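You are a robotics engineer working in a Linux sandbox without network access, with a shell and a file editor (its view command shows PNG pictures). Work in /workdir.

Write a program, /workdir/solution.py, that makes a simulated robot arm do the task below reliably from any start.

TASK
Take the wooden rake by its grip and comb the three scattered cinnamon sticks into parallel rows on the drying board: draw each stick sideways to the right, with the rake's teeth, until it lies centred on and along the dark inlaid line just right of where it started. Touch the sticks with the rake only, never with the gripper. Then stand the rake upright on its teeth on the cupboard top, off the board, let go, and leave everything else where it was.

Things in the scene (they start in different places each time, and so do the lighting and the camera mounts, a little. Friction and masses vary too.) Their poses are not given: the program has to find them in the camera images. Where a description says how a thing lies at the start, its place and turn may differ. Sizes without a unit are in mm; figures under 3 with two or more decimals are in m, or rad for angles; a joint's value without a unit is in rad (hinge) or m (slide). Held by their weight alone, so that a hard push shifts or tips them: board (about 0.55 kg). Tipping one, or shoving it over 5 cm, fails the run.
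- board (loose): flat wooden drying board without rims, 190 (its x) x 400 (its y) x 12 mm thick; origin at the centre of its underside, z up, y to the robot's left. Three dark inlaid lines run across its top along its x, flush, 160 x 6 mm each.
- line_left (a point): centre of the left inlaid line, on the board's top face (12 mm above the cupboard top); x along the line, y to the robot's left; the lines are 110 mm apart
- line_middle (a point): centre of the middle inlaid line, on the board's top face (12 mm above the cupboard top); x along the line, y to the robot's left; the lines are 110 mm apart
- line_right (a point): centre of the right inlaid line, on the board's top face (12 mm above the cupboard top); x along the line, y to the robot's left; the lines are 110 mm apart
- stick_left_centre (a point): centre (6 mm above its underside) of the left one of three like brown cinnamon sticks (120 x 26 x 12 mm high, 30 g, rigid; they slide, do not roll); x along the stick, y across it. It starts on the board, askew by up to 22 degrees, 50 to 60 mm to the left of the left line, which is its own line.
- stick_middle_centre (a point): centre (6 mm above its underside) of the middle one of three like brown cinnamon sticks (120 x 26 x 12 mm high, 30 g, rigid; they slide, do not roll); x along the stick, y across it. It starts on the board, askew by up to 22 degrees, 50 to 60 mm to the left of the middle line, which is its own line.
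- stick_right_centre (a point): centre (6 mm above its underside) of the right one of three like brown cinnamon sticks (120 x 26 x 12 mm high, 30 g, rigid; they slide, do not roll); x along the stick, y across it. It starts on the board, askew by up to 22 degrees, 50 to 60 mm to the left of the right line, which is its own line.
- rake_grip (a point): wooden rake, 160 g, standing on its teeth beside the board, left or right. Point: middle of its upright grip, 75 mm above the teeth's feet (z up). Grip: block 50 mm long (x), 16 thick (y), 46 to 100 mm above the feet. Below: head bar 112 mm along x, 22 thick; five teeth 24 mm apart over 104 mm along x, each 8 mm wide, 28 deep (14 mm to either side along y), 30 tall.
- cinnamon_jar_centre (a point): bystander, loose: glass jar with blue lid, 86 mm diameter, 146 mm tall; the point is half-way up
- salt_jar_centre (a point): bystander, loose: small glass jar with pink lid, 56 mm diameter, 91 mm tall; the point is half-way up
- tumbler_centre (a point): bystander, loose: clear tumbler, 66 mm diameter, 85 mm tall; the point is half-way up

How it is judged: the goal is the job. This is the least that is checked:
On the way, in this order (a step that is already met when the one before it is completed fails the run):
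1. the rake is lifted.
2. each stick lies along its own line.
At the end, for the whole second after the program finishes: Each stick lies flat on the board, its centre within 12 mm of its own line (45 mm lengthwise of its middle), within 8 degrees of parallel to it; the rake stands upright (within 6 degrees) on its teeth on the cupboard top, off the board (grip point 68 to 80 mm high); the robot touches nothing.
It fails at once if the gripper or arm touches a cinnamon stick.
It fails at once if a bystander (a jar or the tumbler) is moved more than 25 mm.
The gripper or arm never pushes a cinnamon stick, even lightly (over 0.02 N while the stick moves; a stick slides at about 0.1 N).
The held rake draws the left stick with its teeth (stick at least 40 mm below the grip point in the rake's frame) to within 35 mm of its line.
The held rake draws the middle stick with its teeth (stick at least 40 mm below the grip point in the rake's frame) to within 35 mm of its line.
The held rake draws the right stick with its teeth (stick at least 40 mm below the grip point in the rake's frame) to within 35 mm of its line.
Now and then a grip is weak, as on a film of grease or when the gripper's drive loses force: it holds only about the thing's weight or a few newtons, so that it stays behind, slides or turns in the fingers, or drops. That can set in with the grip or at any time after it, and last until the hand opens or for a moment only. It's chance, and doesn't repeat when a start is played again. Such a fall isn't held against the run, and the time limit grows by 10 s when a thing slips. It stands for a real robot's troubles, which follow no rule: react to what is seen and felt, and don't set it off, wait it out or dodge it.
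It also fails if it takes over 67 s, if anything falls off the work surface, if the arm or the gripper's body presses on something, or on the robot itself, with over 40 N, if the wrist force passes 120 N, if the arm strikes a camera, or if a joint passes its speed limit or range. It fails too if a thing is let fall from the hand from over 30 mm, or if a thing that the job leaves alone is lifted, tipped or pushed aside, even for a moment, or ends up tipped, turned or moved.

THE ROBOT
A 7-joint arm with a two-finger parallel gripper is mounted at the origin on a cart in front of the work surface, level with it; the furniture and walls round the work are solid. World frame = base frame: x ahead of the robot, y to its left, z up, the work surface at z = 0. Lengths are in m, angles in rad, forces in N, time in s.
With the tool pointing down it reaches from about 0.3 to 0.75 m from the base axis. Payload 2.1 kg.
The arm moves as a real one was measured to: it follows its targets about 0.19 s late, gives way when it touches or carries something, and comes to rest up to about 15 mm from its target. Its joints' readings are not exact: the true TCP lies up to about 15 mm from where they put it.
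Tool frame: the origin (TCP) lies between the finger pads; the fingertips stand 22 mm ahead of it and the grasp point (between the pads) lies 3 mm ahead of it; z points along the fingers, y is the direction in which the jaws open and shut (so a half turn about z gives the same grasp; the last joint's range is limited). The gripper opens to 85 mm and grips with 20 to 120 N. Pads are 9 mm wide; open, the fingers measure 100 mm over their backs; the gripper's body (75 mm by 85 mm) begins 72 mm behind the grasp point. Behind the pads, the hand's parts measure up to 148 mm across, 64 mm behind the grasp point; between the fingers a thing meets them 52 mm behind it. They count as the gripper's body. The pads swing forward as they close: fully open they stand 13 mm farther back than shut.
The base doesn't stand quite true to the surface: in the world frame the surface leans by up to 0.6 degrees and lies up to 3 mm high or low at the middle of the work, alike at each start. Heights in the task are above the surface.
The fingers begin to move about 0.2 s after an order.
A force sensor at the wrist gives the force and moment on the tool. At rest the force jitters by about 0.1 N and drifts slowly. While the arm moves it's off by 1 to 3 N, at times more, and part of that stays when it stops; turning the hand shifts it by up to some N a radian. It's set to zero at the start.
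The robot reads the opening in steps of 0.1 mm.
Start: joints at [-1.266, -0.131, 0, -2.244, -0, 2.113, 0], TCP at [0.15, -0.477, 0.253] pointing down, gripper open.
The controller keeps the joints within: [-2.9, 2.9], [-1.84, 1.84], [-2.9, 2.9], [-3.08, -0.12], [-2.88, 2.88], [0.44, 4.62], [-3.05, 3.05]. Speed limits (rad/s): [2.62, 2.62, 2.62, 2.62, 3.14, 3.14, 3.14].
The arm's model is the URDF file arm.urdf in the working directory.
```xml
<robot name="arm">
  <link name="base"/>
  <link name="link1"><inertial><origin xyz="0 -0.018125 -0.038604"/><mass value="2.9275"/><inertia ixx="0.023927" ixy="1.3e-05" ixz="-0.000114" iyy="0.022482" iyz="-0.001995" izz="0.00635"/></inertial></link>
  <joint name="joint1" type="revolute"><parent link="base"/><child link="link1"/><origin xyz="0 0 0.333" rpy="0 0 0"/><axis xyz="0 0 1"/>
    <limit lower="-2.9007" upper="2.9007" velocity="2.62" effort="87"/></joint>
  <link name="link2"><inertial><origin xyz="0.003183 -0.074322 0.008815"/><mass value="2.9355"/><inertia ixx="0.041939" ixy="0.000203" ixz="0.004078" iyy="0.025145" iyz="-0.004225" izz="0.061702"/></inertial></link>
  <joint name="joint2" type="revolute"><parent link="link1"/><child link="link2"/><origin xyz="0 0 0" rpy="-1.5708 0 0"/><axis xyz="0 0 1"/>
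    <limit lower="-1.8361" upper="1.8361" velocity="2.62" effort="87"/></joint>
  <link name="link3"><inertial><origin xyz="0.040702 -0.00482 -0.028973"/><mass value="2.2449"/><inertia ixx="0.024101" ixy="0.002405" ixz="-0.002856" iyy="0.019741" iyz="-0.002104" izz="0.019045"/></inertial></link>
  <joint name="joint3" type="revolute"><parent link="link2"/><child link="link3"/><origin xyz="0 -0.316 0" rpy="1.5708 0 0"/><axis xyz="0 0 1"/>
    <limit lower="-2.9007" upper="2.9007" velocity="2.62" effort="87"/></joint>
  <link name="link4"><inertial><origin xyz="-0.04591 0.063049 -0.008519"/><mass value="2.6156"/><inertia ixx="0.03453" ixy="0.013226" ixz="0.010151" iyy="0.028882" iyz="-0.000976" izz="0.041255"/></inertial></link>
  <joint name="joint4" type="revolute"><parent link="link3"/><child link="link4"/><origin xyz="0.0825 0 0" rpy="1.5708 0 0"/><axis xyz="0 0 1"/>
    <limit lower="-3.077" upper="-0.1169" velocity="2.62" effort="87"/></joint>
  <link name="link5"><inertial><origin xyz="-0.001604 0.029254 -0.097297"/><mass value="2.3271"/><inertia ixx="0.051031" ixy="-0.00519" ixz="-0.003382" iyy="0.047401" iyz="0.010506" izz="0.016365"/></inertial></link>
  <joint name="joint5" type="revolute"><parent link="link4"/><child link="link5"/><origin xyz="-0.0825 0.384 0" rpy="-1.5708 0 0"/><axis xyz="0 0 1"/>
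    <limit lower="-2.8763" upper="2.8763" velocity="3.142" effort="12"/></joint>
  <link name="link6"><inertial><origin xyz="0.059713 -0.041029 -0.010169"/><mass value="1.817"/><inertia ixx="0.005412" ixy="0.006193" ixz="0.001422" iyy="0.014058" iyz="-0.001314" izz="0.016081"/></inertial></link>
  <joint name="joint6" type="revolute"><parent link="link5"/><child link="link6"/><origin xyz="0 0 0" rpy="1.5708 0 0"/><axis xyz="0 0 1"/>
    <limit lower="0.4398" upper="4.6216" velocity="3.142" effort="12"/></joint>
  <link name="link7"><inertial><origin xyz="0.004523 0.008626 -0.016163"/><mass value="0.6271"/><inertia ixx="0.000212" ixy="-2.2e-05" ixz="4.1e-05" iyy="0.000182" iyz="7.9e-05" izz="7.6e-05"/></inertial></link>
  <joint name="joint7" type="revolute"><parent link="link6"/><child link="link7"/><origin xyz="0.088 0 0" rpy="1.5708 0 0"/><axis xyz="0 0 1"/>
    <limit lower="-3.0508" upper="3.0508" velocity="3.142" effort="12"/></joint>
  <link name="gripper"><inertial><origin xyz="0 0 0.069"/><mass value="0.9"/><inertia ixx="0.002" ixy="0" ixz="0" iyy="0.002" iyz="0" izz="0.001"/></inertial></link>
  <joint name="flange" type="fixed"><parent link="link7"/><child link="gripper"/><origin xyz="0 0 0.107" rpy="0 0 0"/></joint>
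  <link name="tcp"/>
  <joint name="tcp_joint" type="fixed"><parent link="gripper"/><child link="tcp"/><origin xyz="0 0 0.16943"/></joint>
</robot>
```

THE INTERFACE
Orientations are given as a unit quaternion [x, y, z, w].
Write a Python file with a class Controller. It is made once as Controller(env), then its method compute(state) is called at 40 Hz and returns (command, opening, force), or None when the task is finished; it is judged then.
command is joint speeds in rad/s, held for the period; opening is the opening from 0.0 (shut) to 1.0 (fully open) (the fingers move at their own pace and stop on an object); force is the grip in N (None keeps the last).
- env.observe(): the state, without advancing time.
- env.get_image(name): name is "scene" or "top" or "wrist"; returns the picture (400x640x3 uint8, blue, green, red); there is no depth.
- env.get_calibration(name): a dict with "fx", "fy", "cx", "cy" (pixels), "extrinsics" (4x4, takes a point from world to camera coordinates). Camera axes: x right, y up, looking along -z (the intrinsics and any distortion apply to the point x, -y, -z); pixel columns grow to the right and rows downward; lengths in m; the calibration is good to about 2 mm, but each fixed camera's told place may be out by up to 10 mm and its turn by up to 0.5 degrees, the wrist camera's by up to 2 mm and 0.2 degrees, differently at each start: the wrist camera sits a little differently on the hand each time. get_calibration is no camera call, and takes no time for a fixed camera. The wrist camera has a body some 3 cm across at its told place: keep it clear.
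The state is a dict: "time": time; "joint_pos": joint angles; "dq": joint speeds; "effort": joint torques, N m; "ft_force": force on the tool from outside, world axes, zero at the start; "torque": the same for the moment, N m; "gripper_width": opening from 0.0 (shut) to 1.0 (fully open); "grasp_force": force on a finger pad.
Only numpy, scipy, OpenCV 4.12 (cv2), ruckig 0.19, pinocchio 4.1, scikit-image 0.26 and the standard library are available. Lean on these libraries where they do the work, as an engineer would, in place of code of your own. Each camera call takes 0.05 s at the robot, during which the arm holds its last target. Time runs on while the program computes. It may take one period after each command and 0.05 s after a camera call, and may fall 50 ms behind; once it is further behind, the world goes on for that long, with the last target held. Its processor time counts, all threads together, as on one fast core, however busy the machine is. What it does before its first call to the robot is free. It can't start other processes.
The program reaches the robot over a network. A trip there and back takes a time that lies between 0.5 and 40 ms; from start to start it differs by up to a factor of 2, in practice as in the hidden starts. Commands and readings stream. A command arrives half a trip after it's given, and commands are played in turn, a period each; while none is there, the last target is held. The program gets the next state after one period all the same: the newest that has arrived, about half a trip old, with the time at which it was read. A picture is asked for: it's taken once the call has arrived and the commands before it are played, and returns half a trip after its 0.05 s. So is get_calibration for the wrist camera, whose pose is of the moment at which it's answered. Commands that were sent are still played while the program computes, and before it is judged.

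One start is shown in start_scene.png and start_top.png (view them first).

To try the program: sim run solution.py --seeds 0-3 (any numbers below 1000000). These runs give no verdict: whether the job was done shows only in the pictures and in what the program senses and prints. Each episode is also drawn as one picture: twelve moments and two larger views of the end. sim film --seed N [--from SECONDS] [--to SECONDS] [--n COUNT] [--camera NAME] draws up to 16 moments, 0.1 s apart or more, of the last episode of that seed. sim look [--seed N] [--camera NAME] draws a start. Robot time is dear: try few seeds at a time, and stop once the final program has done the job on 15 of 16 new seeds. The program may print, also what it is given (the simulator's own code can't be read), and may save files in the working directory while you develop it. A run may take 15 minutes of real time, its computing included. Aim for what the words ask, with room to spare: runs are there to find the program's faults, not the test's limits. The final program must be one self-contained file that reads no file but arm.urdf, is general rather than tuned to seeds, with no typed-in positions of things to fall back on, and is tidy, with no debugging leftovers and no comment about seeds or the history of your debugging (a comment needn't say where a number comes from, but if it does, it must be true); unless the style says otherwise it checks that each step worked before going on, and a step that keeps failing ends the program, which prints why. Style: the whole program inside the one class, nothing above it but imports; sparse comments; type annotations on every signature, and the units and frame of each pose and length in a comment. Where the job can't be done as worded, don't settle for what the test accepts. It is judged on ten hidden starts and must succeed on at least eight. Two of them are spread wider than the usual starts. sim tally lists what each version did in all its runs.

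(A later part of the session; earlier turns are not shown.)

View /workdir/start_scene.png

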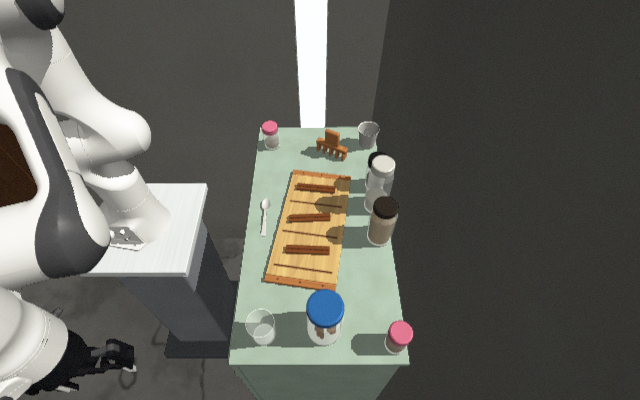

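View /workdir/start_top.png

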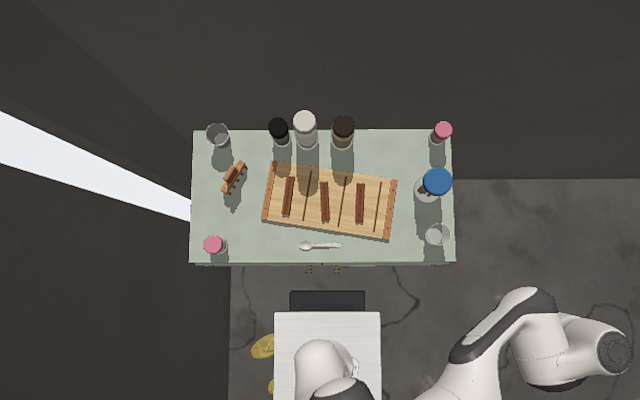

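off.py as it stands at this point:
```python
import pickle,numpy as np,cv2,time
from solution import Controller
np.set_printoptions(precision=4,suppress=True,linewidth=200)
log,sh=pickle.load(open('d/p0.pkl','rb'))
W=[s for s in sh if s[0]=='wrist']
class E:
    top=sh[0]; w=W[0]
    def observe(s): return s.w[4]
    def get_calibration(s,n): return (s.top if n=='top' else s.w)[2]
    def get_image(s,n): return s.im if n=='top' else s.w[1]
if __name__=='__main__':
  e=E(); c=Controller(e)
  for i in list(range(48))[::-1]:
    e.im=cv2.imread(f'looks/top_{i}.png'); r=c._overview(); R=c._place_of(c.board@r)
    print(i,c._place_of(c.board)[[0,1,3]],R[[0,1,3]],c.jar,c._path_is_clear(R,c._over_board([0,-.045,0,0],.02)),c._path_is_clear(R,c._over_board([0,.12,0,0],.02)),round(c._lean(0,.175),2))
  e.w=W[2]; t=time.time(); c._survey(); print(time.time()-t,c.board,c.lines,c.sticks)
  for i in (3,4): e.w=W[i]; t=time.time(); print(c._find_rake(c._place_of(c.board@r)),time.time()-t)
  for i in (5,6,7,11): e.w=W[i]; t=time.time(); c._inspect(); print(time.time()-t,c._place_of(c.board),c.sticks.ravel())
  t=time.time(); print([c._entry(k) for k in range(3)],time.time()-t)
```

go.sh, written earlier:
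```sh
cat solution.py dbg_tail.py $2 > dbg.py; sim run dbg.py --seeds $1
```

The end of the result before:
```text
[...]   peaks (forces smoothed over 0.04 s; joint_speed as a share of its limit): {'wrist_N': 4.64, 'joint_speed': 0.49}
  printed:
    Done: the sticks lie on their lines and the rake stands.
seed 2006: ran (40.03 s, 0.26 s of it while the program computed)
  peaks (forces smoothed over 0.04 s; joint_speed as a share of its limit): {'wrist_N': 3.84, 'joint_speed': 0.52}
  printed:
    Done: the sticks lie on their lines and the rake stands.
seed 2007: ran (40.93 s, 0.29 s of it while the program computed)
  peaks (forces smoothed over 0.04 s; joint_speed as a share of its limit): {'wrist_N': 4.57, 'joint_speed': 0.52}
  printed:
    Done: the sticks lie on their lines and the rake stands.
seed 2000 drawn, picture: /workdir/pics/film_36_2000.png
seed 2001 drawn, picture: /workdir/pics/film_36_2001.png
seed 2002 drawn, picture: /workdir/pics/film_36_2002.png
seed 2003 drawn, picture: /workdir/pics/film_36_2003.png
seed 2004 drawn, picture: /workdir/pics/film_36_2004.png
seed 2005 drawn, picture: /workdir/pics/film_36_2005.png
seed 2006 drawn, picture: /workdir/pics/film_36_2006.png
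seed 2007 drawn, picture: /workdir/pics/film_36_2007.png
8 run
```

```bash
cd /workdir; sh go.sh 2000 > o.txt; cat o.txt; python - <<'E'
from off import *
import re
f=re.search(r'd/r\d+.pkl',open('o.txt').read())[0]
e=E(); c=Controller(e); D=pickle.load(open(f,'rb')); S=[s for s in D['shots'] if s[0]=='wrist']; c.wrist_view=D['wv']; o=[]
for s in S:
    e.w=(0,s[1],0,0,s[2]); c.board=s[3]['board']
    try: c._survey()
    except RuntimeError as x: print(x)
    l,v=c._look(); v=v@c.board; m,ed=c._dark_parts(l,v,np.zeros((400,640),bool)); print(c._stick_blobs(m,v))
    o.append(cv2.resize(np.hstack([x[60:280,110:530] for x in (s[1],cv2.applyColorMap(np.clip((l[...,2]-l[...,1])*425,0,255).astype(np.uint8),cv2.COLORMAP_TURBO),np.dstack([m*255]*3).astype(np.uint8))]),None,fx=1.5,fy=1.5))
cv2.imwrite('m.png',np.vstack(o))
E
```

View /workdir/m.png

```text
seed 2000: ran (5.6 s)
  peaks (forces smoothed over 0.04 s; joint_speed as a share of its limit): {'wrist_N': 1.58, 'joint_speed': 0.52}
  printed:
    0.0 top [ 0.5227  0.0556  0.012  -0.      0.    ] [ 0.6224 -0.2346  0.      0.2678  0.    ] [-0.0514  0.2894]
    Survey failed: 2 sticks in sight, not 3
    Survey failed: 2 sticks in sight, not 3
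    Survey failed: 2 sticks in sight, not 3
    Stopped: the board could not be surveyed
    rows n 1 max [0 0 0]
    d/r23745932595.pkl
seed 2000 drawn, picture: /workdir/pics/film_37_2000.png
1 run
2 sticks in sight, not 3
[array([ 0.0049,  0.1234, -0.0671]), array([-0.006 , -0.0933, -0.1045])]
2 sticks in sight, not 3
[array([ 0.0046,  0.1234, -0.0664]), array([ 0.0218, -0.0964, -0.0959])]
2 sticks in sight, not 3
[array([ 0.0046,  0.1235, -0.0714]), array([0.0021, 0.0111, 0.0235])]
```

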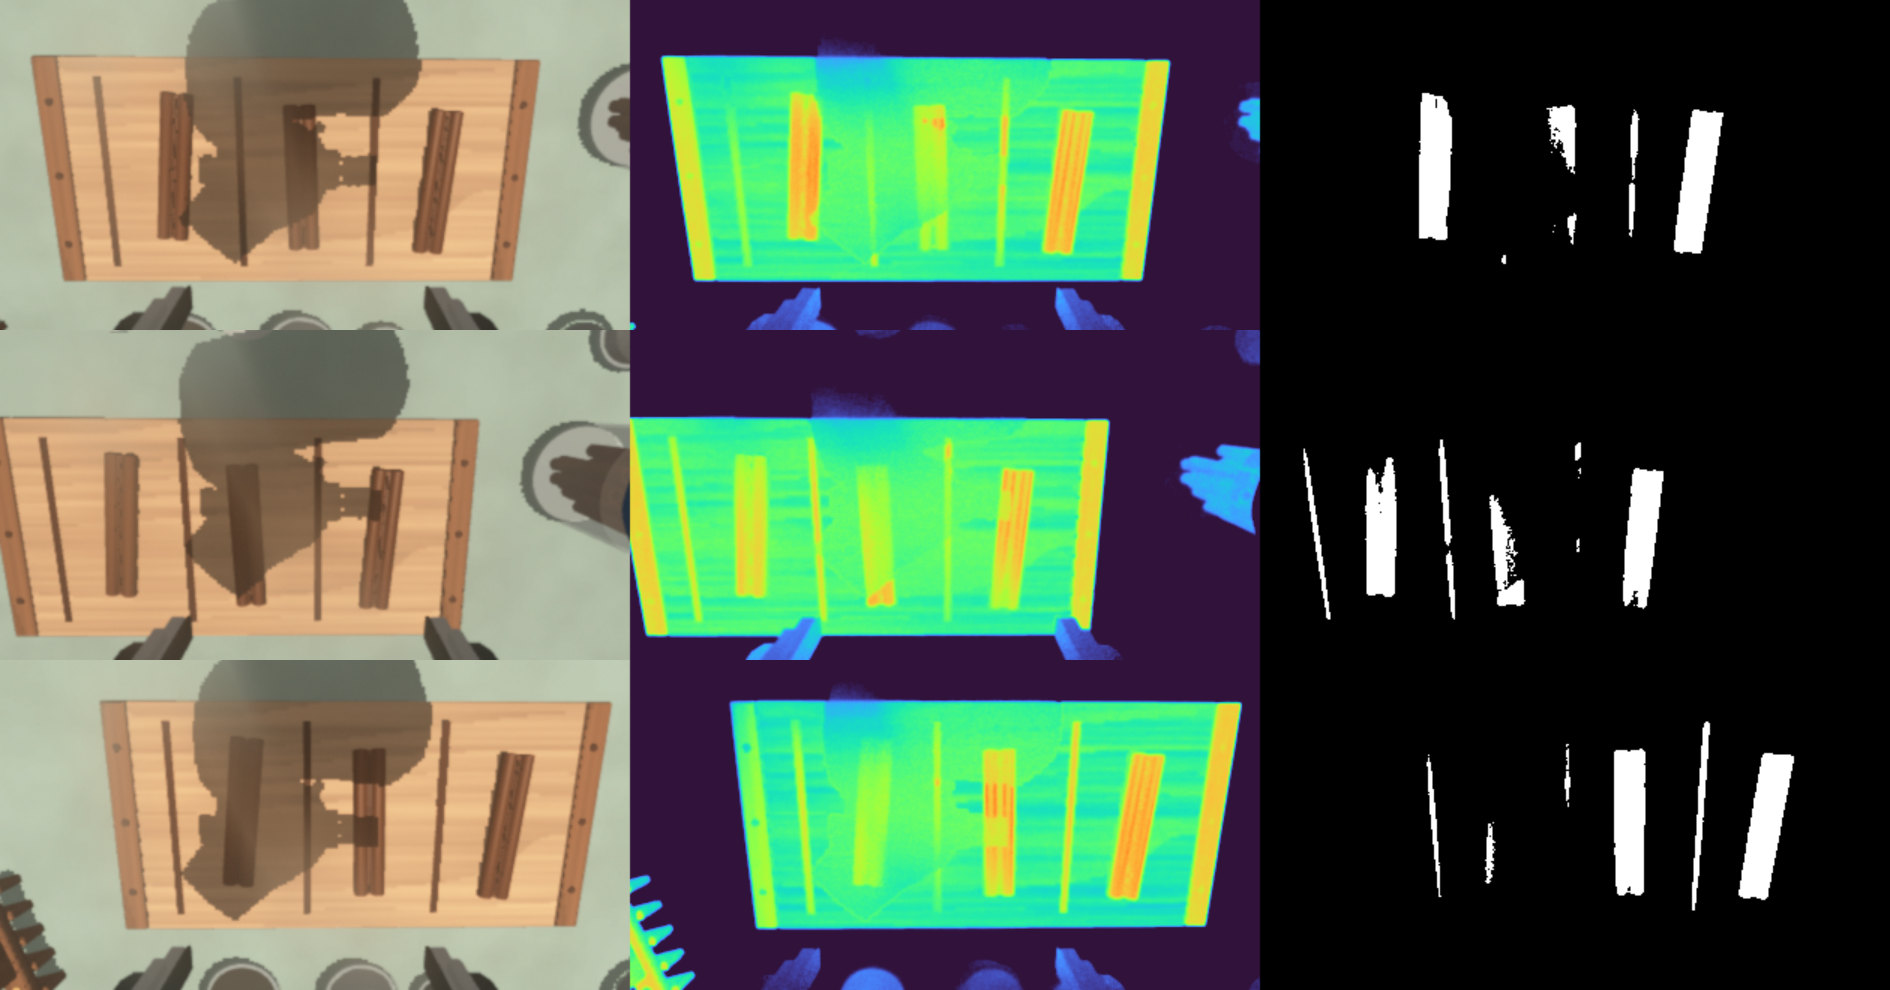

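```bash
cd /workdir; cat > sm.py <<'E'
import pickle,cv2,numpy as np,glob
o=[]
for f in sorted(glob.glob('d/r*.pkl')):
    D=pickle.load(open(f,'rb')); W=[s[1].astype(np.float32) for s in D['shots'] if s[0]=='wrist' and abs(s[2]['gripper_width']*85-14.1)<.3]
    if len(W)<25: continue
    W=np.array(W[::2]); m=np.zeros((400,640),np.uint8); cv2.fillPoly(m,[np.array([(100,398),(230,305),(280,305),(280,398)]),np.array([(540,398),(405,305),(355,305),(355,398)])],1); m=(m>0)&(W.max((0,3))<110)
    R=[]
    for sg in (8,14,22,35,55):
        B=np.array([cv2.resize(cv2.GaussianBlur(cv2.resize(w,None,fx=.25,fy=.25,interpolation=cv2.INTER_AREA),(0,0),sg/4),(640,400)) for w in W])
        x=(B-B.mean(-1,keepdims=True))[:,m]; y=(W-W.mean(-1,keepdims=True))[:,m]; x-=x.mean(0); y-=y.mean(0)
        a=(x*y).sum((0,2))/(x*x).sum((0,2)); R.append((round(float(np.std(y-a[:,None]*x)),3),sg,round(float(np.percentile(a,98)),2)))
    print(f,min(R),R[2])
E
python sm.py
```

```text
d/r17822632295.pkl (0.681, 8, 8.01) (0.705, 22, 5.53)
d/r17846771012.pkl (0.593, 8, 8.86) (0.601, 22, 6.92)
d/r18227152197.pkl (0.623, 8, 4.49) (0.643, 22, 3.47)
d/r18505131240.pkl (0.69, 8, 4.2) (0.706, 22, 2.69)
d/r18919436070.pkl (0.566, 8, 1.58) (0.576, 22, 1.08)
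d/r19117889498.pkl (0.528, 8, 5.23) (0.548, 22, 3.17)
d/r19790920213.pkl (0.525, 8, 5.64) (0.545, 22, 3.41)
d/r20229999118.pkl (0.529, 8, 5.42) (0.548, 22, 2.29)
d/r20808944660.pkl (0.624, 8, 3.9) (0.639, 22, 2.66)
d/r21324046219.pkl (0.552, 8, 8.28) (0.559, 22, 7.0)
d/r21358063157.pkl (0.633, 8, 4.16) (0.672, 22, 2.44)
d/r21403961125.pkl (0.658, 8, 5.18) (0.667, 22, 3.2)
d/r21523826692.pkl (0.524, 8, 1.45) (0.551, 22, 1.05)
d/r21792607060.pkl (0.501, 8, 1.4) (0.515, 22, 0.99)
d/r21893680320.pkl (0.554, 8, 2.12) (0.567, 22, 1.12)
d/r21980627783.pkl (0.685, 8, 3.48) (0.703, 22, 2.96)
d/r22577279152.pkl (0.646, 8, 3.41) (0.66, 22, 3.01)
d/r22615792010.pkl (0.522, 8, 1.27) (0.542, 22, 0.99)
d/r22662068713.pkl (0.648, 8, 3.58) (0.66, 22, 2.71)
d/r23016305227.pkl (0.63, 8, 6.25) (0.639, 22, 4.26)
```

```bash
cd /workdir && cat -n solution.py | sed -n 1,480p
```

```bash
cd /workdir && cat -n solution.py | sed -n 481,900p
```

```bash
cd /workdir && cat off.py replay.py cls.py ed.py go.sh dbg_tail.py; ls d | wc -l
```

```text
     1	import itertools
     2	from typing import Any, Callable, Generator, Optional, Sequence
     3	
     4	import cv2
     5	import numpy as np
     6	import pinocchio as pin
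     7	import ruckig
     8	from scipy.optimize import least_squares, linear_sum_assignment
     9	from scipy.signal import find_peaks
    10	from scipy.spatial import KDTree
    11	from skimage.measure import find_contours
    12	
    13	
    14	class Controller:
    15	    """Combs three cinnamon sticks onto the lines of a board with a rake.
    16	
    17	    Units are m, rad, N and s; poses are 4x4 and in the world frame unless noted. The rake frame has
    18	    its origin amid the teeth's feet, the board frame on the middle of the board's top face. A "place"
    19	    is [x, y, z, yaw, roll] (world) of the rake frame as the hand would hold it. A "view" is a 3x4
    20	    matrix from m to pixels.
    21	    """
    22	
    23	    class Slip(Exception):
    24	        """The rake no longer sits firmly where it was gripped."""
    25	
    26	    Command = tuple[np.ndarray, float, float]
    27	    Steps = Generator[Command, None, Any]
    28	
    29	    DT = 0.025  # s
    30	    PICTURE = (400, 640)  # rows, columns
    31	    BOARD = (0.190, 0.400, 0.012)  # m, here and below: sizes along the thing's own x, y, z
    32	    STICK = (0.120, 0.026, 0.012)
    33	    TEETH = (0.104, 0.028, 0.030)
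    34	    LINE = (0.160, 0.006)
    35	    LINE_PITCH = 0.110  # m
    36	    JAR_RADIUS, JAR_HEIGHT = 0.043, 0.146  # m, the blue-lidded jar
    37	    PIN = (-0.038, 0.0, 0.046)  # m, rake frame: the brass pin on the head bar's near half
    38	    HOLD = 0.075  # m, TCP above the teeth's feet
    39	    CARRY = 0.023  # m, feet above the board when passing over sticks
    40	    SKIM = 0.004  # m, feet above the board when drawing
    41	    JAWS = 0.085  # m, full opening
    42	    AJAR = 0.042  # m, opening for going down round the grip
    43	    LOOSE = 0.024  # m, opening in which the rake can settle but not topple
    44	    MAX_STROKES = 4  # per stick
    45	    RAKE_WEIGHT = 1.57  # N
    46	    GRIP_FORCE = 80.0  # N
    47	    # The arm's servo, as fitted to logged motion: joint terms, then flange terms (shift, turn).
    48	    STIFFNESS = (np.array([40, 30, 50, 25, 35, 25, 10]), np.repeat([400, 15], 3))
    49	    DAMPING = (np.array([5.7, 7.3, 5.6, 5.4, 3.9, 1.9, 1.2]), np.repeat([36, 2], 3))
    50	    FRICTION = np.array([0.75, 1.05, 0.6, 0.8, 0.8, 0.8, 0.35])  # N m
    51	    ROTORS = np.array([0.15, 0.12, 0.12, 0.14, 0.04, 0.045, 0.04])  # kg m^2
    52	    DELAY = 5  # periods
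    53	
    54	    def __init__(self, env: Any) -> None:
    55	        self.env = env
    56	        self.model = pin.buildModelFromUrdf("arm.urdf")
    57	        self.data = self.model.createData()
    58	        self.tcp = self.model.getFrameId("tcp")
    59	        self.flange = self.model.getFrameId("gripper")
    60	        self.model.armature = self.ROTORS
    61	        self.tcp_in_rake = self._pose(0, 0, self.HOLD, 0, np.pi)
    62	        # Shapes are lists of convex parts, each given by its corners (m, the thing's own frame).
    63	        self.board_shape = [self._block(*self.BOARD[:2], -self.BOARD[2], 0)]
    64	        self.stick_shape = [self._block(*self.STICK[:2], 0, self.STICK[2], bevel=0.003)]
    65	        self.rake_shape = [self._block(0.050, 0.016, 0.036, 0.100, bevel=0.0045),
    66	                           self._block(0.112, 0.022, 0.030, 0.046, bevel=0.0025)]
    67	        tooth = np.r_[self._block(0.0075, 0.0265, 0, 0), self._block(0.008, 0.028, 0.030, 0.030)]
    68	        self.rake_shape += [tooth + [0.024 * i, 0, 0] for i in range(-2, 3)]
    69	
    70	        self.state = env.observe()
    71	        self.q_ref = np.array(self.state["joint_pos"])
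    72	        self.q_sent = self.q_ref.copy()
    73	        self.q_past = [self.q_ref.copy()] * (self.DELAY + 1)
    74	        self.q_trim = np.zeros(7)
    75	        self.load = 0.0  # N, weight in the hand
    76	        self.place = self._place_of(self._hand())
    77	        self.opening = self.JAWS
    78	        self.wrist_view = self._view(env.get_calibration("wrist")) @ self._hand()  # from the held-rake frame
    79	
    80	        self.board = np.eye(4)
    81	        self.level = 0.0  # m, world z of the board's top, last measured under the hand
    82	        self.lines = np.zeros((3, 2))  # m, [x, y] in the board frame, right to left
    83	        self.sticks = np.zeros((3, 3))  # [x, y, yaw] in the board frame, right to left
    84	        self.seen = np.zeros(3, bool)  # measured since it could last have moved
    85	        self.strokes = np.zeros(3, int)
    86	        self.jar: Optional[np.ndarray] = None  # m, [x, y] in the board frame
    87	        self.clutter = np.zeros((0, 2))  # m, world [x, y] of all that is not bare cupboard top, board or rake
    88	        self.home = np.zeros(5)  # place where the rake stood
    89	
    90	        self.seat_marks = self._marks_for(np.zeros(3))  # pixels: how the rake looked when it was gripped
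    91	        self.droop = 0.0  # m by which the feet hang lower than planned
    92	        self.askew = False  # the rake was last gripped on ground that may be uneven
    93	        self.last_check = (0.0, 0.0)  # s and N: time and upward force at the last look at the grip
    94	        self.steps = self._job()
    95	
    96	    def compute(self, state: dict) -> Optional[Command]:
    97	        self.state = state
    98	        try:
    99	            return next(self.steps, None)
   100	        except RuntimeError as error:
   101	            print(f"Stopped: {error}")
   102	            return None
   103	
   104	    # ---- the job ----
   105	
   106	    def _job(self) -> Steps:
   107	        rake, clutter = self._overview()
   108	        yield from self._study_board()
   109	        guess = self._place_of(self.board @ rake)
   110	        guess[2] = self.level - self.BOARD[2]
   111	        self.home = yield from self._pick(guess)
   112	        self.home[2] -= self.droop
   113	        self.clutter = (clutter - rake[:2, 3]) @ self.board[:2, :2].T + self.home[:2]
   114	
   115	        lifted = False
   116	        for _ in range(5):
   117	            try:
   118	                if not lifted:
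   119	                    yield from self._lift()
   120	                    lifted = True
   121	                yield from self._comb()
   122	                yield from self._put_back()
   123	                break
   124	            except self.Slip as slip:
   125	                print(f"The rake slipped ({slip}); gripping it anew.")
   126	                yield from self._recover()
   127	        else:
   128	            raise RuntimeError("the rake keeps slipping")
   129	
   130	        yield from self._move(self._at_height(self.home[2] + 0.115), 0.18)
   131	        yield from self._settle(0.01)
   132	        if self._find_rake(self.home) is None:
   133	            raise RuntimeError("the rake is not standing where it was put down")
   134	        if not all(self._in_row(k) for k in range(3)):
   135	            raise RuntimeError("a stick would not go onto its line")
   136	        print("Done: the sticks lie on their lines and the rake stands.")
   137	
   138	    def _study_board(self) -> Steps:
   139	        """Surveys the board from above, from other viewpoints if glare or shadow spoils the first."""
   140	        above = self._place_of(self.board)
   141	        above[2] = self.place[2]
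   142	        for ahead, aside in ((0.0, 0.0), (-0.02, 0.05), (0.01, -0.05)):  # m, world
   143	            yield from self._move(above + [ahead, aside, 0, 0, 0], 0.45)
   144	            yield from self._settle(0.01)
   145	            try:
   146	                return self._survey()
   147	            except RuntimeError as error:
   148	                print(f"Survey failed: {error}")
   149	        raise RuntimeError("the board could not be surveyed")
   150	
   151	    def _pick(self, guess: np.ndarray) -> Steps:
   152	        """Finds the rake standing near the place `guess` and grips it; returns its place."""
   153	        for aside in (0.025, 0.0, 0.05):  # m, towards the board
   154	            inward = -np.sign(self._in_board(guess)[1])
   155	            vantage = self._place_of(self._pose(*guess) @ self._pose(0, aside * inward, 0.115))
   156	            yield from self._move(self._at_height(max(self.place[2], vantage[2])), 0.20)
   157	            self.opening = self.AJAR
   158	            yield from self._move(vantage, 0.35)
   159	            yield from self._settle(0.01)
   160	            if (rough := self._find_rake(guess)) is None:
   161	                continue
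   162	            yield from self._move(rough + [0, 0, 0.065, 0, 0], 0.20)
   163	            yield from self._settle(0.003)
   164	            guess = rough if (close := self._find_rake(rough)) is None else close
   165	            if (yield from self._move(guess, 0.10, self._pressing(6.0))):
   166	                continue
   167	            yield from self._settle(0.002)
   168	            if (yield from self._grip()):
   169	                return guess
   170	            yield from self._jaws(self.AJAR)
   171	        raise RuntimeError("the rake was not found standing, or could not be gripped")
   172	
   173	    def _lift(self) -> Steps:
   174	        """Lifts the rake well clear, once the grip has proved itself just above the cupboard top."""
   175	        yield from self._haul(self._at_height(self.home[2] + 0.022), 0.15)
   176	        yield from self._pause(0.006)
   177	        yield from self._haul(self._at_height(self.home[2] + 0.060), 0.15)
   178	
   179	    def _comb(self) -> Steps:
   180	        while (k := self._next_stick()) is not None:
   181	            for aside in (0.0, 0.04, -0.08):
   182	                yield from self._carry(self._over_board(self._entry(k) + [0, aside, 0, 0], self.CARRY))
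   183	                self._inspect()
   184	                if self.seen[k]:
   185	                    break
   186	            else:
   187	                self.strokes[k] += 2
   188	                continue
   189	            if not self._in_row(k):
   190	                yield from self._draw(k)
   191	
   192	    def _draw(self, k: int) -> Steps:
   193	        """One stroke: teeth down beside stick k, across until it is on its line, and up again."""
   194	        entry = self._entry(k)
   195	        yield from self._carry(self._over_board(entry, self.CARRY), 0.002)
   196	        floor = self._over_board(entry, 0)[2]
   197	        if not (yield from self._touch_down(floor)):
   198	            raise RuntimeError("the teeth did not meet the board")
   199	        rise = self._hand()[2, 3] - floor
   200	        if self.askew:
   201	            self.askew = False
   202	            yield from self._release(self.LOOSE)
   203	            if not (yield from self._reseat()):
   204	                raise RuntimeError("the rake could not be gripped on the board")
   205	        elif rise > 0.008 and not self.strokes[k]:  # the teeth came down on a stick
   206	            self.strokes[k] += 1
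   207	            self.seen[k] = False
   208	            return
   209	        else:
   210	            self.droop += rise
   211	        yield from self._move(self._at_height(self._over_board(entry, self.SKIM)[2]), 0.06)
   212	        self._check_grip()
   213	
   214	        side = self._side(k)
   215	        x = self.sticks[k, 0] + np.clip(self.lines[k, 0] - self.sticks[k, 0], -0.010, 0.010)
   216	        end = np.array([x, self.lines[k, 1] + side * (self.TEETH[1] + self.STICK[1]) / 2, 0, entry[3]])
   217	        self.sticks[k], self.seen[k] = [x, self.lines[k, 1], 0], False
   218	        self.strokes[k] += 1
   219	        yield from self._move(self._over_board(end, self.SKIM), 0.06)
   220	        yield from self._settle(0.0015, 0.5)
   221	        end[1] += side * 0.016
   222	        yield from self._move(self._over_board(end, self.CARRY), 0.10)
   223	        yield from self._pause(0.005)
   224	        self._inspect()
   225	
   226	    def _put_back(self) -> Steps:
   227	        """Stands the rake where it stood at the start, and lets go."""
   228	        height = self._over_board(np.zeros(4), self.CARRY)[2]
   229	        yield from self._carry(np.r_[self.home[:2], height, self.home[3:]], 0.003)
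   230	        if not (yield from self._touch_down(self.home[2] + self.droop)):
   231	            raise RuntimeError("the teeth did not meet the cupboard top")
   232	        if self._hand()[2, 3] > self.home[2] + self.droop + 0.012:
   233	            self._check_grip()
   234	            raise RuntimeError("something is in the way where the rake stood")
   235	        yield from self._release(self.AJAR)
   236	
   237	    def _carry(self, goal: np.ndarray, tolerance: float = 0.005) -> Steps:
   238	        """Takes the rake to within `tolerance` m of a place, low if it can: a slip then leaves it in the fingers."""
   239	        route = self._low_route(self._at_height(goal[2]), goal)
   240	        if route is None:
   241	            height = self.level - self.BOARD[2] + self.JAR_HEIGHT + 0.020
   242	            route = [self._at_height(height), np.r_[goal[:2], height, goal[3:]], goal]
   243	        elif abs(self.place[2] - goal[2]) > 0.006:
   244	            route.insert(0, self._at_height(goal[2]))
   245	        for place in route:
   246	            yield from self._haul(place, 0.14)
   247	        yield from self._pause(tolerance)
   248	
   249	    # ---- holding the rake ----
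   250	
   251	    def _grip(self) -> Steps:
   252	        """Shuts the fingers; returns whether they hold the grip where they should."""
   253	        yield from self._jaws(0.0)
   254	        expected = self._marks_for(np.zeros(3))
   255	        off = self._rake_marks(expected) - expected
   256	        if not (self._between_fingers() and abs(off[0]) < 9 and abs(off[1]) < 16):
   257	            return False
   258	        if not abs(off[2] - off[1]) < 6:  # the far end is lost against its background
   259	            off[2] = off[1]
   260	        marks = expected + off
   261	        shift = self._shift_for(marks)
   262	        # The pads centre the rake, so a sideways shift is an error in the camera's told place.
   263	        self.wrist_view = self.wrist_view @ self._pose(0, shift[1], 0)
   264	        self.seat_marks, self.droop, self.load = marks, -shift[2], self.RAKE_WEIGHT
   265	        self.last_check = (self.state["time"], self.state["ft_force"][2])
   266	        return True
   267	
   268	    def _release(self, opening: float) -> Steps:
   269	        """Takes the pressure off the teeth, then opens the fingers to `opening` m."""
   270	        self.load = 0.0
   271	        yield from self._move(self._at_height(self._hand()[2, 3]), 0.06)
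   272	        yield from self._jaws(opening)
   273	
   274	    def _between_fingers(self) -> bool:
   275	        return 0.008 < self.state["gripper_width"] * self.JAWS < 0.020
   276	
   277	    def _check_grip(self) -> None:
   278	        """Raises Slip unless the rake feels and looks as it did when gripped."""
   279	        self._feel_grip()
   280	        sideways, pin_drift, end_drift = self._rake_marks(self.seat_marks) - self.seat_marks
   281	        self.last_check = (self.state["time"], self.state["ft_force"][2])
   282	        end_moved = abs(end_drift) > 4.5 and abs(pin_drift) > 1  # alone, the end is fooled by dark wood behind it
   283	        if end_moved or not (abs(sideways) < 4 and abs(pin_drift) < 3.5):
   284	            raise self.Slip("it moved in the fingers")
   285	
   286	    def _feel_grip(self) -> None:
   287	        if not self._between_fingers():
   288	            raise self.Slip("it left the fingers")
   289	        if self.state["grasp_force"] < 0.3 * self.GRIP_FORCE:
   290	            raise self.Slip("the grip went weak")
   291	
   292	    def _haul(self, goal: np.ndarray, speed: float) -> Steps:
   293	        """Moves to a place at `speed` m/s, looking at the grip now and then and whenever the load changes."""
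   294	        def watch() -> bool:
   295	            self._feel_grip()
   296	            age, jolt = self.state["time"] - self.last_check[0], self.state["ft_force"][2] - self.last_check[1]
   297	            if age > 0.35 or (age > 0.1 and jolt > 1.0):
   298	                self._check_grip()
   299	            return False
   300	
   301	        yield from self._move(goal, speed, watch)
   302	
   303	    def _pause(self, tolerance: float) -> Steps:
   304	        """Comes to rest within `tolerance` m and checks the grip."""
   305	        yield from self._settle(tolerance)
   306	        self._check_grip()
   307	
   308	    def _recover(self) -> Steps:
   309	        """Gets a firm hold of the rake again, where it has come down."""
   310	        yield from self._settle(0.006, 0.5)
   311	        across = self._in_board(self.place)[1]
   312	        self.seen &= abs(self.sticks[:, 1] - across) > 0.15
   313	        at_home = np.linalg.norm(self.place[:2] - self.home[:2]) < 0.015
   314	        cupboard = self.level - self.BOARD[2]
   315	        off_board = at_home or abs(across) > self.BOARD[1] / 2 + 0.06
   316	        uneven = not off_board and self.place[2] > self.level + self.droop + self.STICK[2]
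   317	        ground = cupboard if off_board else self.level
   318	        pressing = self._pressing(2.5)
   319	        if self._between_fingers():
   320	            yield from self._move(self._at_height(min(self.place[2], ground + 0.007)), 0.04,
   321	                                  lambda: pressing() or not self._between_fingers())
   322	        if self._between_fingers():
   323	            yield from self._release(self.LOOSE)
   324	            self.askew = uneven
   325	            if (yield from self._reseat()):
   326	                return
   327	        self.load, self.askew = 0.0, False
   328	        yield from self._pick(np.r_[self.place[:2], cupboard, self.place[3], 0])
   329	
   330	    def _reseat(self) -> Steps:
   331	        """Centres the loosened fingers on the standing rake and grips it; returns whether that worked."""
   332	        for attempt in range(5):
   333	            yield from self._settle(0.002, 0.4)
   334	            marks = self._rake_marks(self._marks_for(np.zeros(3)))
   335	            if np.isnan(marks[0]):
   336	                break
   337	            too_deep = np.isnan(marks[2])  # the hand's body hides the grip's end
   338	            shift = np.array([0.004, 0, 0.008]) if too_deep else self._shift_for(marks)
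   339	            if not too_deep and np.all(abs(shift) < 0.003 + 0.002 * attempt):
   340	                if (yield from self._grip()):
   341	                    return True
   342	                yield from self._jaws(self.LOOSE)
   343	                continue
   344	            step = np.clip(shift, [-0.012, -0.004, -0.040], [0.012, 0.004, 0.012])
   345	            goal = np.r_[(self._hand() @ np.r_[step, 1])[:3], self.place[3:]]
   346	            goal[2] = max(goal[2], self.level - self.BOARD[2] - 0.006)
   347	            if (yield from self._move(goal, 0.08, self._pressing(5.0))):
   348	                yield from self._move(self._at_height(self._hand()[2, 3] + 0.006), 0.08)
   349	        return False
   350	
   351	    # ---- planning ----
   352	
   353	    def _in_row(self, k: int) -> bool:
   354	        """Whether stick k lies on its line; less is asked of one that has had several strokes."""
   355	        across, turn = (0.006, 0.07) if self.strokes[k] < 2 else (0.009, 0.11)  # m, rad
   356	        error = abs(self.sticks[k] - [*self.lines[k], 0])
   357	        return bool(self.seen[k] and np.all(error < [0.042, across, turn]))
   358	
   359	    def _next_stick(self) -> Optional[int]:
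   360	        """The rightmost stick still to be drawn, whose going makes room for the teeth at the next."""
   361	        return next((k for k in range(3) if not self._in_row(k) and self.strokes[k] < self.MAX_STROKES), None)
   362	
   363	    def _side(self, k: int) -> int:
   364	        """+1 to work from the left of stick k, -1 if it has gone past its line."""
   365	        return 1 if self.sticks[k, 1] > self.lines[k, 1] - 0.003 else -1
   366	
   367	    def _entry(self, k: int) -> np.ndarray:
   368	        """Where to lower the teeth beside stick k: [x, y, yaw, roll] in the board frame."""
   369	        sx, sy, syaw = self.sticks[k]
   370	        dx, dy, yaw = (g.ravel() for g in np.meshgrid(
   371	            np.linspace(-0.040, 0.040, 17), np.arange(0.028, 0.066, 0.001), syaw + np.linspace(-0.4, 0.4, 13)))
   372	        x, y = sx + dx, sy + self._side(k) * dy
   373	        room = np.min([self._separation(x, y, yaw, stick) for stick in self.sticks], axis=0)
   374	        best = np.argmax(np.minimum(room, 0.010) - 0.12 * abs(dx) - 0.05 * dy - 0.004 * abs(yaw - syaw / 2))
   375	        return np.array([x[best], y[best], yaw[best], self._lean(x[best], y[best])])
   376	
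   377	    def _separation(self, x: np.ndarray, y: np.ndarray, yaw: np.ndarray, stick: np.ndarray) -> np.ndarray:
   378	        """Gap (m) between the teeth's footprint and a stick, by separating axes; all in the board frame."""
   379	        gaps = []
   380	        for axis in (yaw, yaw + np.pi / 2, stick[2], stick[2] + np.pi / 2):
   381	            gap = abs((x - stick[0]) * np.cos(axis) + (y - stick[1]) * np.sin(axis))
   382	            for size, turn in ((self.TEETH, yaw), (self.STICK, stick[2])):
   383	                gap = gap - (size[0] * abs(np.cos(turn - axis)) + size[1] * abs(np.sin(turn - axis))) / 2
   384	            gaps.append(gap)
   385	        return np.max(gaps, axis=0)
   386	
   387	    def _lean(self, x: float, y: float) -> float:
   388	        """Roll that keeps the hand's knuckles off the tall jar, with the rake at x, y (m, board frame)."""
   389	        if self.jar is None:
   390	            return 0.0
   391	        knuckles = 0.074  # m, half the closed hand's width, with a margin
   392	        overlap = knuckles + self.JAR_RADIUS - np.hypot(*(self.jar - [x, y]))
   393	        return float(np.sign(self.jar[1] - y) * np.clip(overlap / (self.JAR_HEIGHT - self.BOARD[2]), 0, 0.2))
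   394	
   395	    def _low_route(self, start: np.ndarray, goal: np.ndarray) -> Optional[list[np.ndarray]]:
   396	        """Places leading round the clutter from start to goal with at most one turn, or None."""
   397	        over_board = all(abs(self._in_board(end)[1]) < self.BOARD[1] / 2 for end in (start, goal))
   398	        if over_board or np.linalg.norm(start[:2] - goal[:2]) < 0.015:
   399	            return [goal]
   400	        clutter = KDTree(self.clutter)
   401	
   402	        def room(places: np.ndarray) -> np.ndarray:
   403	            """Distance (m) from the rake's long axis to the clutter, at each place."""
   404	            axis = np.c_[np.cos(places[:, 3]), np.sin(places[:, 3])]
   405	            spine = [places[:, :2] + x * axis for x in np.linspace(-0.044, 0.044, 5)]
   406	            return clutter.query(spine, distance_upper_bound=0.05)[0].min(axis=0)
   407	
   408	        xs, ys = self.board[0, 3] + np.linspace(-0.10, 0.10, 9), np.linspace(start[1], goal[1], 8)
   409	        turns = [np.array([x, y, goal[2], yaw, 0]) for x, y, yaw in itertools.product(xs, ys, (start[3], goal[3]))]
   410	        turns.sort(key=lambda turn: np.linalg.norm((turn - start)[:2]) + np.linalg.norm((turn - goal)[:2]))
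   411	        ends = np.array([start, goal])
   412	        room_at_ends = room(ends)
   413	        for route in [[goal]] + [[turn, goal] for turn in turns]:
   414	            path = np.vstack([np.linspace(a, b, 30) for a, b in zip([start] + route, route)])
   415	            # Where an end is cramped, the way need only widen from there.
   416	            widening = room_at_ends - 0.002 + 0.1 * np.linalg.norm(path[:, None, :2] - ends[:, :2], axis=2)
   417	            if np.all(room(path) > np.clip(widening.min(axis=1), 0.014, 0.036)):
   418	                return route
   419	        return None
   420	
   421	    def _over_board(self, spot: np.ndarray, height: float) -> np.ndarray:
   422	        """Place for a spot [x, y, yaw, roll] (board frame), the lowest feet `height` m above the board."""
   423	        place = self._place_of(self.board @ self._pose(spot[0], spot[1], 0, spot[2]))
   424	        place[2] = self.level + self.droop + height + self.TEETH[1] / 2 * abs(np.sin(spot[3]))
   425	        place[4] = spot[3]
   426	        if self.askew and height > 0:
   427	            place[2] += 0.010
   428	        return place
   429	
   430	    def _at_height(self, z: float) -> np.ndarray:
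   431	        """The present place, moved to world height z (m)."""
   432	        return np.r_[self.place[:2], z, self.place[3:]]
   433	
   434	    def _in_board(self, place: np.ndarray) -> np.ndarray:
   435	        """A place expressed in the board frame."""
   436	        return self._place_of(np.linalg.inv(self.board) @ self._pose(*place))
   437	
   438	    # ---- vision ----
   439	
   440	    def _overview(self) -> tuple[np.ndarray, np.ndarray]:
   441	        """Finds board and tall jar with the top camera; returns the rake's pose and the clutter (board frame)."""
   442	        view = self._view(self.env.get_calibration("top"))
   443	        light = self._log_colours(self.env.get_image("top"))
   444	        blue, green, red = cv2.split(light)
   445	        self.board = self._spot_board(light, view, self.BOARD[2], 21)
   446	        on_board = self._grown(self._silhouette(view @ self.board, self.board_shape), 2)
   447	        rakes = []
   448	        for blob in self._blobs(self._wood(light) & ~on_board, 100):
   449	            pose, size = self._rectangle(self._on_plane(view, blob, 0.042), 0)
   450	            ahead, aside = abs(pose[:2, 3] - self.board[:2, 3])
   451	            if 0.09 < size[0] < 0.16 and size[1] < 0.08 and ahead < 0.25 and 0.18 < aside < 0.6:
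   452	                rakes.append((np.median((red - blue)[blob[:, 1], blob[:, 0]]), pose, blob))
   453	        if not rakes:
   454	            raise RuntimeError("no rake in sight")
   455	        _, rake, rake_blob = max(rakes, key=lambda found: found[0])
   456	        rake, view = np.linalg.inv(self.board) @ rake, view @ self.board
   457	
   458	        lids = self._blobs(blue - red > 0.35, 250)
   459	        if lids:
   460	            self.jar = self._on_plane(view, lids[0], self.JAR_HEIGHT - self.BOARD[2]).mean(axis=0)
   461	
   462	        on_rake = cv2.fillConvexPoly(np.zeros(self.PICTURE, np.uint8), cv2.convexHull(rake_blob), 1)
   463	        known = self._grown(on_rake, 2) | on_board
   464	        greenness = green - (red + blue) / 2
   465	        cupboard = np.median(greenness[self._grown(known, 7) & ~known])
   466	        foreign = ((greenness < 0.7 * cupboard) | (blue - red > 0.35)) & ~known
   467	        foreign = cv2.morphologyEx(foreign.astype(np.uint8), cv2.MORPH_OPEN, np.ones((3, 3)))
   468	        clutter = self._on_plane(view, np.argwhere(foreign)[:, ::-1], -self.BOARD[2])
   469	        return rake, clutter[(abs(clutter[:, 0]) < 0.3) & (abs(clutter[:, 1]) < abs(rake[1, 3]) + 0.01)]
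   470	
   471	    def _spot_board(self, light: np.ndarray, view: np.ndarray, z: float, breadth: int) -> np.ndarray:
   472	        """Rough pose of the board, its top at z (m): the largest wooden patch over `breadth` pixels across."""
   473	        broad = cv2.morphologyEx(self._wood(light).astype(np.uint8), cv2.MORPH_OPEN, np.ones((breadth, breadth)))
   474	        for blob in self._blobs(broad, 2000):
   475	            pose, size = self._rectangle(self._on_plane(view, blob, z), z, np.pi / 2)
   476	            if np.all(abs(size[::-1] - self.BOARD[:2]) < 0.06):
   477	                return pose @ self._pose(0, 0, 0, -np.pi / 2)
   478	        raise RuntimeError("no board in sight")
   479	
   480	    def _survey(self) -> None:
```

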